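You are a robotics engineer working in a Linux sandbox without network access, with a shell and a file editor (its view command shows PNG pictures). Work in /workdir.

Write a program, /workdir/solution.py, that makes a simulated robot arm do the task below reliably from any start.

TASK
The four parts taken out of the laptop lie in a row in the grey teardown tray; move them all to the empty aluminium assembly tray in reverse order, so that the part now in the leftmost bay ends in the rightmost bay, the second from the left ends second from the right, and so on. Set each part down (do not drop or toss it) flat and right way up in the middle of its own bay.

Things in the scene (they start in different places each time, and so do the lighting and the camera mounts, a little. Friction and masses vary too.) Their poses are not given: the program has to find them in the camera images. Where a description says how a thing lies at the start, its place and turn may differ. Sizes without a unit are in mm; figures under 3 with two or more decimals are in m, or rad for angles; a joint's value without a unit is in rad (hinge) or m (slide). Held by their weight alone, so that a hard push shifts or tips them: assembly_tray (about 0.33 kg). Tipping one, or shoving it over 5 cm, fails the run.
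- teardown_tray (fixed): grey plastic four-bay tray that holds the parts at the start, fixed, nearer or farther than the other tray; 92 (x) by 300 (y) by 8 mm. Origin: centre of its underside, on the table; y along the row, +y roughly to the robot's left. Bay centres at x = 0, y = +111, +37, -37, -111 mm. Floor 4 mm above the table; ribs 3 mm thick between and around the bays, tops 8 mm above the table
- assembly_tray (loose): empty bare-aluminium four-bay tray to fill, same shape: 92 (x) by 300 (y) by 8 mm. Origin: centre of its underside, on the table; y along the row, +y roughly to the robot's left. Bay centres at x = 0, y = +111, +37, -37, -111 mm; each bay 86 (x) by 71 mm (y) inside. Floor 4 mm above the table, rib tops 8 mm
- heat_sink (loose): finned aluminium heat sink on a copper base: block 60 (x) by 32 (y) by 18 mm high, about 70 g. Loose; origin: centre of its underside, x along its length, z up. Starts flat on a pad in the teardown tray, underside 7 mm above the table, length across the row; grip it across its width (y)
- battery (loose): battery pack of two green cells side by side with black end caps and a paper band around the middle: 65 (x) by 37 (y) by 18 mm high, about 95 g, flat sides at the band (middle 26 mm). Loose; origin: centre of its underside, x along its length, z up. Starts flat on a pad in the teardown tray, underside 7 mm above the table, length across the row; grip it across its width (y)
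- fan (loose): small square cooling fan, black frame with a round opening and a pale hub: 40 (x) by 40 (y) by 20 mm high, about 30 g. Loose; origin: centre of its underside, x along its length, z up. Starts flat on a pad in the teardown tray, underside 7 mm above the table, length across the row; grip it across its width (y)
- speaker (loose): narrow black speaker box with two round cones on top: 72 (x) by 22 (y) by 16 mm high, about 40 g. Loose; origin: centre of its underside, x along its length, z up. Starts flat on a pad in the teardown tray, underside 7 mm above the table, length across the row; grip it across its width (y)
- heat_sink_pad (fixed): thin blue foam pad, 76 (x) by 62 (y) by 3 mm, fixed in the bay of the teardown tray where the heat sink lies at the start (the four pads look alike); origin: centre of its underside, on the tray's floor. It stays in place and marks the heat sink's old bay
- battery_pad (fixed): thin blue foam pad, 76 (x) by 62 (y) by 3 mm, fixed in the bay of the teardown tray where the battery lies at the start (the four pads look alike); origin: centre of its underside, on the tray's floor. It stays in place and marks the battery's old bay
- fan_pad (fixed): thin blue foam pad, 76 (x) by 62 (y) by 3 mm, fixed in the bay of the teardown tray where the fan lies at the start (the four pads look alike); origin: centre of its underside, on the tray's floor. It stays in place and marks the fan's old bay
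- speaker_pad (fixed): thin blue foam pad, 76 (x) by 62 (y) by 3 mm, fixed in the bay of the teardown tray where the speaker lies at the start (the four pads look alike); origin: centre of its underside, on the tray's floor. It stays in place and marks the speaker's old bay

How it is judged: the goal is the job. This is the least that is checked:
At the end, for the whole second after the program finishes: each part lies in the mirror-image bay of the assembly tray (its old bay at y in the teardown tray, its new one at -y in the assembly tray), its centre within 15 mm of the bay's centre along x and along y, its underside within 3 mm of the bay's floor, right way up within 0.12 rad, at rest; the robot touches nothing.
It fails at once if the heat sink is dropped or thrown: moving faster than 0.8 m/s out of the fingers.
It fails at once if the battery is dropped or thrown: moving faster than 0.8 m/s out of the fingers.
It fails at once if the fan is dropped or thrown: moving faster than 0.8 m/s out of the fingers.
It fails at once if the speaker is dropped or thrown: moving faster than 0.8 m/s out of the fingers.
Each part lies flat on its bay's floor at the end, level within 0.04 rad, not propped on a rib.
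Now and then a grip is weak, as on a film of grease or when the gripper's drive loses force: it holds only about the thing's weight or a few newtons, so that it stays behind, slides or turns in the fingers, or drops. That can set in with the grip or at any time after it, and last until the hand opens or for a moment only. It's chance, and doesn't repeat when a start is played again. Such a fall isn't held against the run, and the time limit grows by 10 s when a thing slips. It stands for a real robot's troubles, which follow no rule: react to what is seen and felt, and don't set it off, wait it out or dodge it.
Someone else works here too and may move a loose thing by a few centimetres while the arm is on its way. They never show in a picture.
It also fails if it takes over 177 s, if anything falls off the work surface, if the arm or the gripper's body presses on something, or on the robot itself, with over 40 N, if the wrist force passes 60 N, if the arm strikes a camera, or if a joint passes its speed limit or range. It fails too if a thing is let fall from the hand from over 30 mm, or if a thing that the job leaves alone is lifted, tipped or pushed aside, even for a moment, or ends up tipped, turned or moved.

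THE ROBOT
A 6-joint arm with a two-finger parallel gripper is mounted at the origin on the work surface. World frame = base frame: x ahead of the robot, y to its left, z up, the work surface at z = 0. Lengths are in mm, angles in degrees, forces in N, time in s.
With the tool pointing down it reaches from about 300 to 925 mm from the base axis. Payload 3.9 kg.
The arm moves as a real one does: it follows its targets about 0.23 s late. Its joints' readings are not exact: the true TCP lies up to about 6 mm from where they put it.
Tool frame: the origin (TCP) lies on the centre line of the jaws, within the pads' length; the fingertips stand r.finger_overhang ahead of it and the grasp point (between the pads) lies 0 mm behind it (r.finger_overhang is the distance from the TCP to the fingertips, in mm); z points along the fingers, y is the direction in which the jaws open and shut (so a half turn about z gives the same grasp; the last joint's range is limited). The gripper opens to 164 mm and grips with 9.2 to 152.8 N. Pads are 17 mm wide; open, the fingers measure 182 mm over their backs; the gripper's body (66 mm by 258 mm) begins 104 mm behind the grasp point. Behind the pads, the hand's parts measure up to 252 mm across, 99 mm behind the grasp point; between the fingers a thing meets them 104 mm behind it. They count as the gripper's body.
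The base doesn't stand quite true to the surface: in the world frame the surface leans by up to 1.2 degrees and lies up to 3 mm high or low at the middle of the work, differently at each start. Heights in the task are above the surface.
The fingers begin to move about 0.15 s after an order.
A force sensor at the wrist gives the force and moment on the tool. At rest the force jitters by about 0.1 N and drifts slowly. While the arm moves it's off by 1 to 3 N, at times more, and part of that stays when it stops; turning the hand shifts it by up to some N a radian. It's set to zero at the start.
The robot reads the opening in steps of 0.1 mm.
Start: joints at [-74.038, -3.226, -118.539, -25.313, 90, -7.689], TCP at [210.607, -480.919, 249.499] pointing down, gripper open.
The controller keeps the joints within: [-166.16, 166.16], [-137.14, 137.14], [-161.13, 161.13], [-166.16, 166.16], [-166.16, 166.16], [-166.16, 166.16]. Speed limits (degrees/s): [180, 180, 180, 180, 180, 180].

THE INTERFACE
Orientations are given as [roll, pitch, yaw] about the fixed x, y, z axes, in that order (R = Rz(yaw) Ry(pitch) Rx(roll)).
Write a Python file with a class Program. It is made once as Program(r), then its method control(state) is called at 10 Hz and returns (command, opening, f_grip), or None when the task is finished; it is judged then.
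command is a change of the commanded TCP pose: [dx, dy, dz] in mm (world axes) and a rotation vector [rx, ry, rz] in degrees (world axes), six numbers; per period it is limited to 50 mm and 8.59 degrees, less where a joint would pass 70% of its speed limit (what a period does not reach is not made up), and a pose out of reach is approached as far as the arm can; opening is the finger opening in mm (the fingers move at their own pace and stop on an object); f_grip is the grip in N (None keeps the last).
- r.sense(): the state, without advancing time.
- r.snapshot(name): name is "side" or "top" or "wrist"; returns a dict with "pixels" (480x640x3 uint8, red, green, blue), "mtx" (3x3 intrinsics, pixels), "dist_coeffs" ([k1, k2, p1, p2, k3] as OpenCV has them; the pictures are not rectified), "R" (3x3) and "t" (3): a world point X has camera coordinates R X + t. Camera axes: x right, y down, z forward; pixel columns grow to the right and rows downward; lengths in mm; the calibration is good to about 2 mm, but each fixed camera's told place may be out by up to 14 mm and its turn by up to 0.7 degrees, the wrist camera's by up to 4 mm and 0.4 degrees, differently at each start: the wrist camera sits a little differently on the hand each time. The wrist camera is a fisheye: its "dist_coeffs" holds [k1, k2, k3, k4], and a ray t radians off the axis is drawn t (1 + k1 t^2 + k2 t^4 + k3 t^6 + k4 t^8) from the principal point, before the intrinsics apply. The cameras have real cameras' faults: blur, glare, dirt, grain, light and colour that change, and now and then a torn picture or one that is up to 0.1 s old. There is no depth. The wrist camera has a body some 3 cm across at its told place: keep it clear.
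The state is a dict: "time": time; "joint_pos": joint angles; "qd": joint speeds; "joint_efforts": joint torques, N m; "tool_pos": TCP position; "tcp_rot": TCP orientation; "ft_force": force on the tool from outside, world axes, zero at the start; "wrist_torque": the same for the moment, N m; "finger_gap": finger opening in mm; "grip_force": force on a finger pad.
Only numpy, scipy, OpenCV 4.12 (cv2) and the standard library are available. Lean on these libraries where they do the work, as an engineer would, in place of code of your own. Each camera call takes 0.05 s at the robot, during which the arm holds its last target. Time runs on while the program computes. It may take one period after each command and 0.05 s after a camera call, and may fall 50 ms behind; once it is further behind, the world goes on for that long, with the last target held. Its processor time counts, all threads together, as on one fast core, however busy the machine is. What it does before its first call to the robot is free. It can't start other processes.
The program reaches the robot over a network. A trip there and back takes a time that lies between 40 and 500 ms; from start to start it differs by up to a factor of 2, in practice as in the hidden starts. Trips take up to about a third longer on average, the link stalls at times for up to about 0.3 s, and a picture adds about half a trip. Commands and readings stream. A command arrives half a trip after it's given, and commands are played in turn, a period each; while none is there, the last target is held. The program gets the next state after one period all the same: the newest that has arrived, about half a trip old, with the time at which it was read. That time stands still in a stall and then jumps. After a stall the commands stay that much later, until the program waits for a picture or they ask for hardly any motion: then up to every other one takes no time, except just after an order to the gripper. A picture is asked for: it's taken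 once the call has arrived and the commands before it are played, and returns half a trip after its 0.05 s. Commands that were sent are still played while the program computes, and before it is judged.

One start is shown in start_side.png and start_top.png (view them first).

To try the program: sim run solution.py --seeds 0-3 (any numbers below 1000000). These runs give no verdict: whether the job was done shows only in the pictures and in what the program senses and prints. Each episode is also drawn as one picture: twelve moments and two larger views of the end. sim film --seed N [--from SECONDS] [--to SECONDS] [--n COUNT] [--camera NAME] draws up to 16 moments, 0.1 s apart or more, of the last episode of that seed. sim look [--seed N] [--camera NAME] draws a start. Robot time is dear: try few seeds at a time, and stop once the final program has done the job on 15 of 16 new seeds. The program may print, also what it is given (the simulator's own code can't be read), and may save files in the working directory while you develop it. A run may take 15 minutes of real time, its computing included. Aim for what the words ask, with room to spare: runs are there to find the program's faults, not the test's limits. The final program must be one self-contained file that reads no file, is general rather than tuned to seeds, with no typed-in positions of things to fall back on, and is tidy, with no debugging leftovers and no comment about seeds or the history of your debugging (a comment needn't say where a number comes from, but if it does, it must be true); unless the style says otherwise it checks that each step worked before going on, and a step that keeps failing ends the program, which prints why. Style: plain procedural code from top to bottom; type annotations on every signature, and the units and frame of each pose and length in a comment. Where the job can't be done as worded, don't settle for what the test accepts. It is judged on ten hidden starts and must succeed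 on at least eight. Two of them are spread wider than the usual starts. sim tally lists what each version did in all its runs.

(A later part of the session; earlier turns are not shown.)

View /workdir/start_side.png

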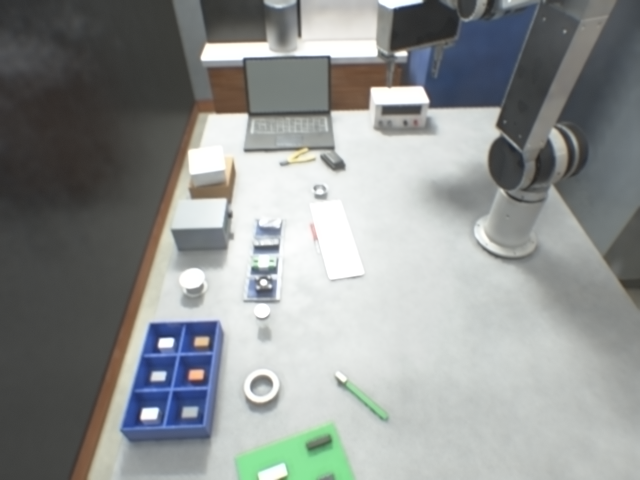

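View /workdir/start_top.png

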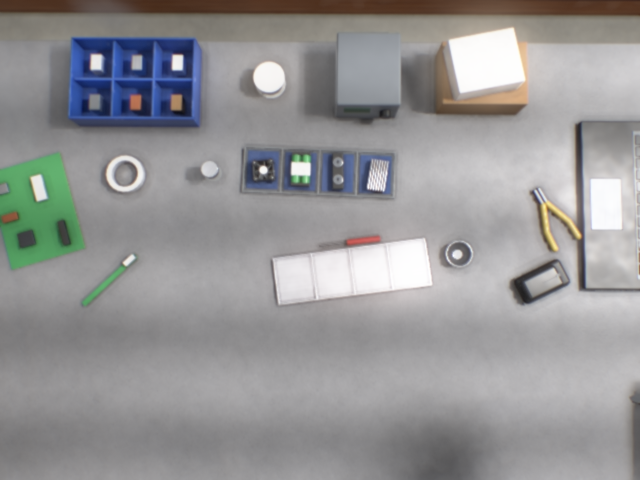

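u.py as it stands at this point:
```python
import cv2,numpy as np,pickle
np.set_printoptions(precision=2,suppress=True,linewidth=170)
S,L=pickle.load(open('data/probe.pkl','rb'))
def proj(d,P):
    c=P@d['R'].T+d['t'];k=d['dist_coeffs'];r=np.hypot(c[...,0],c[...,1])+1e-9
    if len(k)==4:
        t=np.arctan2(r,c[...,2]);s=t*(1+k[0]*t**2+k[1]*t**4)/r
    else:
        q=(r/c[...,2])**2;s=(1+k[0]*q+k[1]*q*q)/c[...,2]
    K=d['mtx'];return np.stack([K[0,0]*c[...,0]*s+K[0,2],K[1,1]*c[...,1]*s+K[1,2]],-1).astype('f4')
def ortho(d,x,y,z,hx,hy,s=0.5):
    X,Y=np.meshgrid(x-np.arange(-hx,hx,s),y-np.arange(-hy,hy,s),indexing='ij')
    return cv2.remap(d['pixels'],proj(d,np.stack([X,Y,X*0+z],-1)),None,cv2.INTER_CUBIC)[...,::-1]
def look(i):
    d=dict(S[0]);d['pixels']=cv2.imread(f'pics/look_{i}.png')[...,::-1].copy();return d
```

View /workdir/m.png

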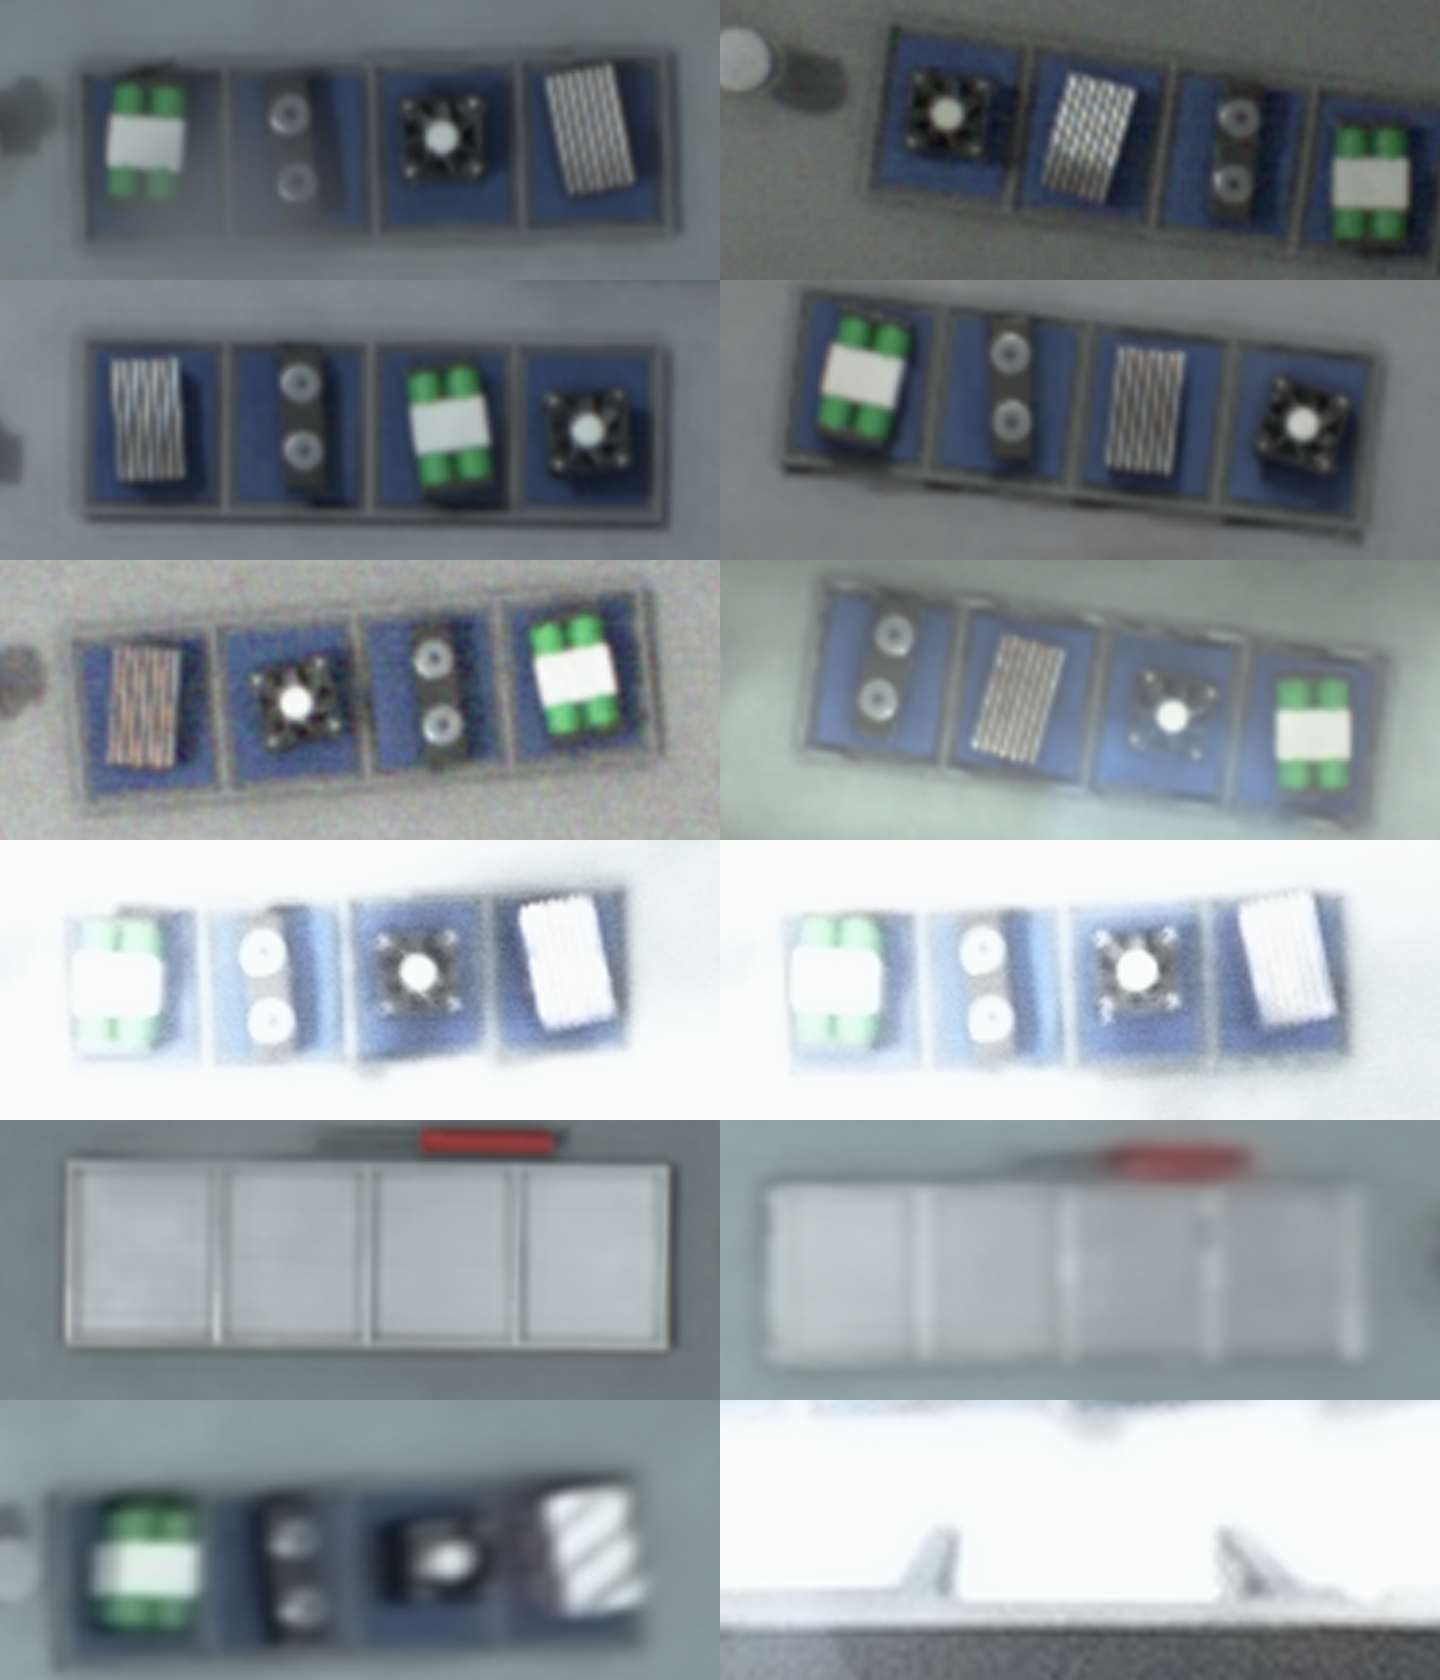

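```bash
cd /workdir; for s in $(seq 12 35); do sim look --seed $s --camera top >/dev/null; done
cat > vis.py <<'E'
"""Move four laptop parts from the teardown tray to the assembly tray, in reverse order.

Conventions: lengths in mm, angles in degrees, forces in N, times in s. "World" is the robot's base
frame. A "pose" is the array [x mm, y mm, yaw deg] of a thing's centre in the world frame. A "level"
is a height in mm above the work surface; a "z" is a height in mm in the world frame.
"""
from collections.abc import Callable, Generator
from dataclasses import dataclass, field
from itertools import permutations
from typing import Any

import cv2
import numpy as np
from scipy.optimize import least_squares
from scipy.spatial.transform import Rotation

Array = np.ndarray
Picture = dict[str, Any]  # as r.snapshot returns it
Steps = Generator[Array, None, Any]  # yields one arm command per control period

# Length, width and height in mm, along the part's own x, y, z; those with most room in a bay first.
SIZES = {"fan": (40, 40, 20), "battery": (65, 37, 18), "speaker": (72, 22, 16), "heat_sink": (60, 32, 18)}
BAY_YS = (111.0, 37.0, -37.0, -111.0)  # mm, tray frame
TRAY_SIZE, BAY_SIZE, PAD_SIZE = (92, 300), (86, 71), (76, 62)  # mm, along the tray's x and y
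FLOOR_LEVEL, PAD_LEVEL, RIB_LEVEL = 4.0, 7.0, 8.0  # mm above the surface


# ---------------------------------------------------------------- geometry

def turn(yaw: float) -> Array:
    """Matrix of a turn in the plane by yaw (deg)."""
    c, s = np.cos(np.radians(yaw)), np.sin(np.radians(yaw))
    return np.array([[c, -s], [s, c]])


def shifted(pose: Array, x: float, y: float) -> Array:
    """The world pose that lies at x, y (mm) in the frame of the given world pose."""
    return np.r_[pose[:2] + turn(pose[2]) @ [x, y], pose[2]]


def relative(pose: Array, xy: Array) -> Array:
    """World point xy (mm) in the frame of the given world pose (mm)."""
    return (xy - pose[:2]) @ turn(pose[2])


def project(picture: Picture, points: Array) -> Array:
    """Pixels (column, row) of world points (mm, shape ... x 3)."""
    x, y, z = np.moveaxis(points @ picture["R"].T + picture["t"], -1, 0)  # mm, camera frame
    k, mtx = picture["dist_coeffs"], picture["mtx"]
    radius = np.hypot(x, y) + 1e-9
    if len(k) == 4:
        off_axis = np.arctan2(radius, z)  # rad
        scale = off_axis * np.polyval([*k[::-1], 1], off_axis ** 2) / radius
    else:
        scale = np.polyval([k[4], k[1], k[0], 1], (radius / z) ** 2) / z
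    return np.stack([mtx[0, 0] * x * scale + mtx[0, 2], mtx[1, 1] * y * scale + mtx[1, 2]], -1)


def grid(half: Array, step: float) -> Array:
    """Points (mm) a step (mm) apart within +-half (mm) of the origin; rows along x, columns along y."""
    axes = [step * np.arange(-round(h / step), round(h / step) + 1) for h in half]
    return np.stack(np.meshgrid(*axes, indexing="ij"), -1).astype(np.float32)


def plan_view(picture: Picture, pose: Array, z: float, points: Array) -> Array:
    """The picture resampled at grid points (mm, frame of the world pose) at world height z (mm)."""
    xy = points @ turn(pose[2]).T + pose[:2]  # mm, world
    pixels = project(picture, np.dstack([xy, np.full(xy.shape[:2], z)])).astype(np.float32)
    view = cv2.remap(picture["pixels"], pixels, None, cv2.INTER_CUBIC, borderMode=cv2.BORDER_REPLICATE)
    return view.astype(np.float32)


# ---------------------------------------------------------------- finding things in pictures

def box(points: Array, size: tuple[float, float], at: tuple[float, float] = (0, 0)) -> Array:
    """Soft mask of a rectangle; points, size and centre in mm, in the thing's own frame."""
    return np.clip(0.5 + (np.array(size) / 2 - np.abs(points - at)) / 2, 0, 1).prod(-1).astype(np.float32)


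def disc(points: Array, radius: float, at: tuple[float, float] = (0, 0)) -> Array:
    """Soft mask of a disc; points, radius and centre in mm, in the thing's own frame."""
    return np.clip(0.5 + (radius - np.linalg.norm(points - at, axis=-1)) / 2, 0, 1).astype(np.float32)


def blur(image: Array, sigma: float) -> Array:
    """Gaussian blur, sigma in pixels."""
    return cv2.GaussianBlur(image, (0, 0), sigma)


def correlate(image: Array, template: Array) -> Array:
    """Sum of image times template, for each place where the template fits."""
    return cv2.matchTemplate(image.astype(np.float32), template.astype(np.float32), cv2.TM_CCORR)


def part_colours(name: str, points: Array) -> Array:
    """Rough RGB look (0 to 1) of a part's top at grid points (mm, part frame)."""
    p = np.abs(points)  # every part is symmetric in x and y
    dark, pale = (0.12, 0.12, 0.12), (0.9, 0.9, 0.9)
    layers = {
        "fan": [(disc(p, 7.5), pale), (disc(p, 2, (16, 16)), (0.6, 0.6, 0.6))],
        "battery": [(box(p, (57, 15), (0, 9.5)), (0.25, 0.65, 0.35)), (box(p, (26, 40)), pale)],
        "speaker": [(disc(p, 9, (17, 0)), pale), (disc(p, 3, (17, 0)), dark)],
        "heat_sink": [],
    }[name]
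    image = np.zeros(points.shape[:2] + (3,), np.float32) + dark
    for mask, colour in layers:
        image += mask[..., None] * (colour - image)
    return image


def part_scorer(name: str, step: float) -> tuple[Array, Callable[[Array], Array]]:
    """Half size (mm) of a part's template, and a function that scores it all over a plan view.

    The score is the share of a patch's variance explained by the part's markings and by its outline
    against a plain background of any colour. Fine texture is a fourth channel: it shows the fins.
    step is the plan view's mm per pixel.
    """
    length, width, _ = SIZES[name]  # mm
    half = np.array([length, width]) / 2 + 7  # mm, with a border of background
    points = grid(half, step)
    sigma = 1.5 / step  # pixels
    mask = box(points, (length, width))
    colours = part_colours(name, points)
    marks = blur((colours - np.average(colours, (0, 1), mask)) * mask[..., None], sigma)
    marks /= max(np.linalg.norm(marks), 0.1)
    outline = blur(mask, sigma) - mask.mean()
    outline /= np.linalg.norm(outline)
    rows, cols = mask.shape

    def total(image: Array) -> Array:
        sums = cv2.boxFilter(image, cv2.CV_64F, (cols, rows), normalize=False)
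        return sums[rows // 2:-(rows // 2), cols // 2:-(cols // 2)]

    def score(view: Array) -> Array:
        image = blur(view, sigma)
        if name == "heat_sink":
            grey = view.mean(-1)
            ripple = [np.abs(grey - cv2.GaussianBlur(grey, size, 2 / step)) for size in ((15, 1), (1, 15))]
            image = np.dstack([image, 3 * blur(ripple[0] - ripple[1], 2.5 / step)])
        image -= image.mean((0, 1))
        variance = (total(image ** 2) - total(image) ** 2 / mask.size).sum(-1)
        marked = correlate(image[..., :3], marks)
        outlined = sum(correlate(channel, outline) ** 2 for channel in cv2.split(image))
        return (marked * np.abs(marked) + outlined) / (variance + 60 * mask.size)

    return half, score


def tray_scorer(name: str, step: float) -> tuple[Array, Callable[[Array], Array]]:
    """As part_scorer, for a tray's blue "pads" or for its "ribs" (bright lines between dark ones)."""
    half = np.array(TRAY_SIZE) / 2 + 14  # mm, with a border of background
    points = grid(half, step)

    def lines(image: Array) -> Array:
        return blur(image, 0.8 / step) - blur(image, 4 / step)

    pads = sum(box(points, PAD_SIZE, (0, y)) - 0.7 * box(points, (60, 34), (0, y)) for y in BAY_YS)
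    bays = sum(0.7 * box(points, BAY_SIZE, (0, y)) - 0.4 * box(points, (80, 65), (0, y)) for y in BAY_YS)
    ribs = lines(blur(box(points, TRAY_SIZE) - bays, 1 / step))
    ribs /= np.abs(ribs).sum()

    def score(view: Array) -> Array:
        red, green, blue = cv2.split(np.log(view + 10))
        if name == "pads":
            return cv2.matchTemplate(blue - (red + green) / 2, pads, cv2.TM_CCOEFF_NORMED)
        return correlate(np.tanh(lines((red + green + blue) / 3) / 0.04), ribs)

    return half, score


def search(picture: Picture, name: str, guess: Array, z: float, reach: tuple[float, float, float],
           step: float, yaw_step: float) -> tuple[Array, float]:
    """Best world pose and its score on a grid of step (mm) by yaw_step (deg); the rest as in locate."""
    half, score = (part_scorer if name in SIZES else tray_scorer)(name, step)
    points = grid(half + reach[:2], step)
    count = round(reach[2] / yaw_step)
    scores = np.stack([score(plan_view(picture, guess + [0, 0, i * yaw_step], z, points))
                       for i in range(-count, count + 1)], -1)
    peak = np.array(np.unravel_index(scores.argmax(), scores.shape))
    offset = peak - (np.array(scores.shape) - 1) / 2  # grid steps
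    for axis, unit in enumerate(np.eye(3, dtype=int)):
        if 0 < peak[axis] < scores.shape[axis] - 1:
            before, top, after = (scores[tuple(peak + i * unit)] for i in (-1, 0, 1))
            offset[axis] += 0.5 * (after - before) / (2 * top - before - after + 1e-9)
    return shifted(guess + [0, 0, offset[2] * yaw_step], *offset[:2] * step), float(scores.max())


def locate(picture: Picture, name: str, guess: Array, z: float,
           reach: tuple[float, float, float]) -> tuple[Array, float]:
    """World pose and match score of a part's top, or a tray's "pads" or "ribs", at world height z (mm).

    It is sought within reach (+-x mm, +-y mm, +-yaw deg) of the world pose guess.
    """
    yaw_step = 8.0 if name in SIZES else 1.5  # deg
    rough, _ = search(picture, name, guess, z, reach, 2.0, yaw_step)
    return search(picture, name, rough, z, (4, 4, yaw_step), 1.0, yaw_step / 3)
E
cat > t1.py <<'E'
from u import *
from vis import *
import time
cv2.setNumThreads(1)
def draw(d,c,items,z):
    pts=grid([65,170],0.7); v=plan_view(d,np.r_[c[:2],180],z,pts).astype('u1')[...,::-1].copy()
    for p,sz in items:
        q=np.array([relative(np.r_[c[:2],180],shifted(p,a*sz[0]/2,b*sz[1]/2)[:2]) for a,b in((1,1),(1,-1),(-1,-1),(-1,1))])
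        q=(q-pts[0,0])/0.7
        for k in q: cv2.circle(v,tuple((k[::-1]*16).astype(int)),24,(0,0,255),-1,16,4)
    return v
if __name__=='__main__':
  A=[]
  for i in [*range(1,13),*range(14,38)]:
    d=look(i);t=time.time()
    T,s=locate(d,'pads',np.array([570,0,0.]),7,(220,250,21))
    T,s1=locate(d,'ribs',T,8,(6,6,3))
    e=dict(d);e['pixels']=d['pixels'].copy()
    q=project(d,np.array([np.r_[shifted(T,a*46,b*150)[:2],8] for a,b in((1,1),(1,-1),(-1,-1),(-1,1))]))
    cv2.fillConvexPoly(e['pixels'],q.round().astype('i4'),np.median(d['pixels'],(0,1)).tolist())
    B,s2=locate(e,'ribs',np.array([570,0,0.]),8,(220,250,21));t1=time.time()
    R={(n,b):locate(d,n,shifted(T,0,BAY_YS[b]),7+SIZES[n][2],(16,18,24)) for n in SIZES for b in range(4)}
    P=sorted(permutations(range(4)),key=lambda p:-sum(R[k][1] for k in zip(SIZES,p)))
    sc=[sum(R[k][1] for k in zip(SIZES,p)) for p in P[:2]]
    print(i,T,B,np.array([s,s1,s2]),np.array([R[k][1] for k in zip(SIZES,P[0])]),'margin %.2f'%(sc[0]-sc[1]),'%.1f %.1f'%(t1-t,time.time()-t1))
    A+=[draw(d,T,[(R[k][0],SIZES[k[0]]) for k in zip(SIZES,P[0])],25),draw(d,B,[(B,TRAY_SIZE)],8)]
  for j in range(2): cv2.imwrite(f'm{j}.png',np.vstack([np.hstack(A[i:i+4]) for i in range(36*j,36*j+36,4)]))
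E
python3 t1.py
```

View /workdir/m0.png

View /workdir/m1.png

```text
1 [638.1    3.84   1.52] [452.65 -38.15  -0.4 ] [0.62 0.2  0.63] [0.88 0.94 0.42 0.78] margin 0.50 1.8 0.8
2 [652.48 -28.77  -5.29] [478.08 -27.73   2.06] [0.73 0.18 0.34] [0.85 1.   0.67 0.5 ] margin 0.62 1.5 0.8
3 [456.78  40.29  -8.11] [674.44 107.61  -8.9 ] [0.75 0.16 0.44] [0.82 0.99 0.51 0.63] margin 0.47 1.9 0.8
4 [696.05 -19.16  -0.67] [490.23 -33.11  -7.41] [0.72 0.26 0.3 ] [0.85 1.01 0.55 0.67] margin 0.67 1.9 0.8
5 [559.26 -82.36  -7.43] [558.92 -82.51  -7.37] [0.74 0.05 0.36] [0.9  1.01 0.67 0.76] margin 0.62 1.9 0.8
6 [627.52  28.86  -3.62] [482.18 163.56  -7.21] [0.74 0.2  0.54] [0.83 1.   0.6  0.65] margin 0.65 1.6 0.6
7 [474.53  63.06  -3.05] [685.45 133.77  -4.07] [0.74 0.24 0.53] [0.85 1.   0.7  0.71] margin 0.82 1.2 0.6
8 [590.25  82.02  -6.67] [440.36  72.36   2.98] [0.75 0.32 0.59] [0.82 1.01 0.58 0.6 ] margin 0.68 1.2 0.6
9 [475.21  36.29   2.26] [ 683.33 -113.68   -4.74] [0.77 0.2  0.41] [0.84 1.   0.53 0.82] margin 0.64 1.1 0.7
10 [649.66  44.66   5.15] [477.2   16.09   7.64] [0.73 0.11 0.23] [0.86 1.02 0.64 0.64] margin 0.65 1.4 0.5
11 [546.17 -14.54  -7.41] [686.52  -0.37  -5.98] [0.73 0.15 0.35] [0.8  1.   0.62 0.72] margin 0.71 1.0 0.5
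12 [512.53 -23.68  -7.79] [655.    96.52  -6.04] [0.69 0.02 0.22] [0.69 0.99 0.56 0.64] margin 0.63 1.2 0.5
14 [ 561.97 -142.02   -6.27] [465.12 128.42  -7.18] [0.73 0.14 0.54] [0.8  0.98 0.62 0.68] margin 0.45 1.7 0.7
15 [611.64 110.45  -3.98] [456.6  114.29  -8.05] [0.7  0.04 0.31] [0.82 0.98 0.56 0.76] margin 0.72 1.5 0.7
16 [ 520.65 -173.88    4.94] [ 706.79 -118.59    1.17] [0.73 0.25 0.51] [0.86 0.99 0.6  0.52] margin 0.50 1.5 0.7
17 [518.12  15.29  -8.89] [ 638.5  -128.44   -4.13] [0.78 0.15 0.4 ] [0.85 0.99 0.69 0.72] margin 0.77 1.4 0.7
18 [613.58 -72.4   -1.67] [457.98 -57.9    5.96] [0.75 0.09 0.28] [0.86 0.99 0.52 0.73] margin 0.58 1.4 0.5
19 [507.19 -34.56  -3.66] [639.4   -4.68   0.08] [0.77 0.21 0.56] [0.84 1.01 0.63 0.71] margin 0.62 1.5 0.7
20 [630.26  32.16  -8.69] [630.06  31.37  -8.78] [0.77 0.22 0.39] [0.89 1.   0.6  0.61] margin 0.74 1.7 0.6
21 [599.26  51.56   6.28] [ 417.14 -108.56    4.89] [0.75 0.13 0.35] [0.84 0.99 0.64 0.73] margin 0.68 1.2 0.6
22 [637.77 -62.89  -0.43] [452.49 113.67   7.33] [0.75 0.23 0.36] [0.87 0.99 0.43 0.61] margin 0.46 1.4 0.7
23 [531.84 125.34  -6.28] [677.24 198.74  -6.15] [0.75 0.23 0.55] [0.86 1.01 0.78 0.72] margin 0.78 1.4 0.6
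24 [667.71 -48.93  -5.47] [442.66 -23.58   2.88] [0.73 0.34 0.57] [0.79 0.98 0.41 0.62] margin 0.55 1.2 0.6
25 [510.05 -96.6    5.51] [671.1  -59.44   1.87] [0.69 0.16 0.41] [0.77 0.94 0.59 0.7 ] margin 0.74 1.3 0.6
26 [605.5   52.26  -2.06] [433.87  22.68  -8.68] [0.72 0.29 0.53] [0.83 0.98 0.63 0.69] margin 0.43 1.7 0.7
27 [475.3   -5.59  -1.43] [665.94  53.05   5.44] [0.73 0.16 0.31] [0.84 0.98 0.66 0.64] margin 0.59 1.3 0.6
28 [476.58  25.1    1.54] [628.42  49.27  -7.35] [0.74 0.1  0.33] [0.86 0.99 0.59 0.73] margin 0.74 1.2 0.5
29 [608.61  -4.69  -4.8 ] [ 433.   -166.79   -6.67] [0.73 0.32 0.37] [0.83 0.99 0.71 0.57] margin 0.66 1.2 0.5
30 [456.67 -19.16  -8.79] [ 667.32 -155.3     6.08] [0.73 0.22 0.42] [0.81 0.97 0.56 0.73] margin 0.66 1.1 0.6
31 [476.55   9.81   2.42] [617.19  -2.59  -3.32] [0.75 0.33 0.64] [0.82 0.99 0.57 0.74] margin 0.68 1.5 0.7
32 [421.84  12.26   2.52] [625.06  81.95  -5.26] [0.77 0.37 0.56] [0.84 0.98 0.53 0.67] margin 0.60 1.7 0.7
33 [624.05  34.    -2.44] [624.01  34.17  -2.48] [0.71 0.09 0.38] [0.94 1.   0.82 0.78] margin 0.87 1.7 0.8
34 [660.86  58.78  -2.31] [450.83 -41.42   3.41] [0.71 0.13 0.56] [0.87 1.01 0.68 0.75] margin 0.63 1.8 0.8
35 [698.15  -7.57  -5.94] [494.73  22.86  -1.25] [0.73 0.28 0.63] [0.89 1.03 0.77 0.74] margin 0.67 1.4 0.6
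36 [520.21  -2.59   0.92] [654.62 -71.04   4.45] [0.73 0.16 0.38] [0.81 0.99 0.58 0.75] margin 0.63 1.1 0.7
37 [681.49  17.07  -3.33] [463.96 -82.7    4.04] [0.75 0.28 0.63] [0.93 1.02 0.72 0.74] margin 0.77 1.5 0.6
```

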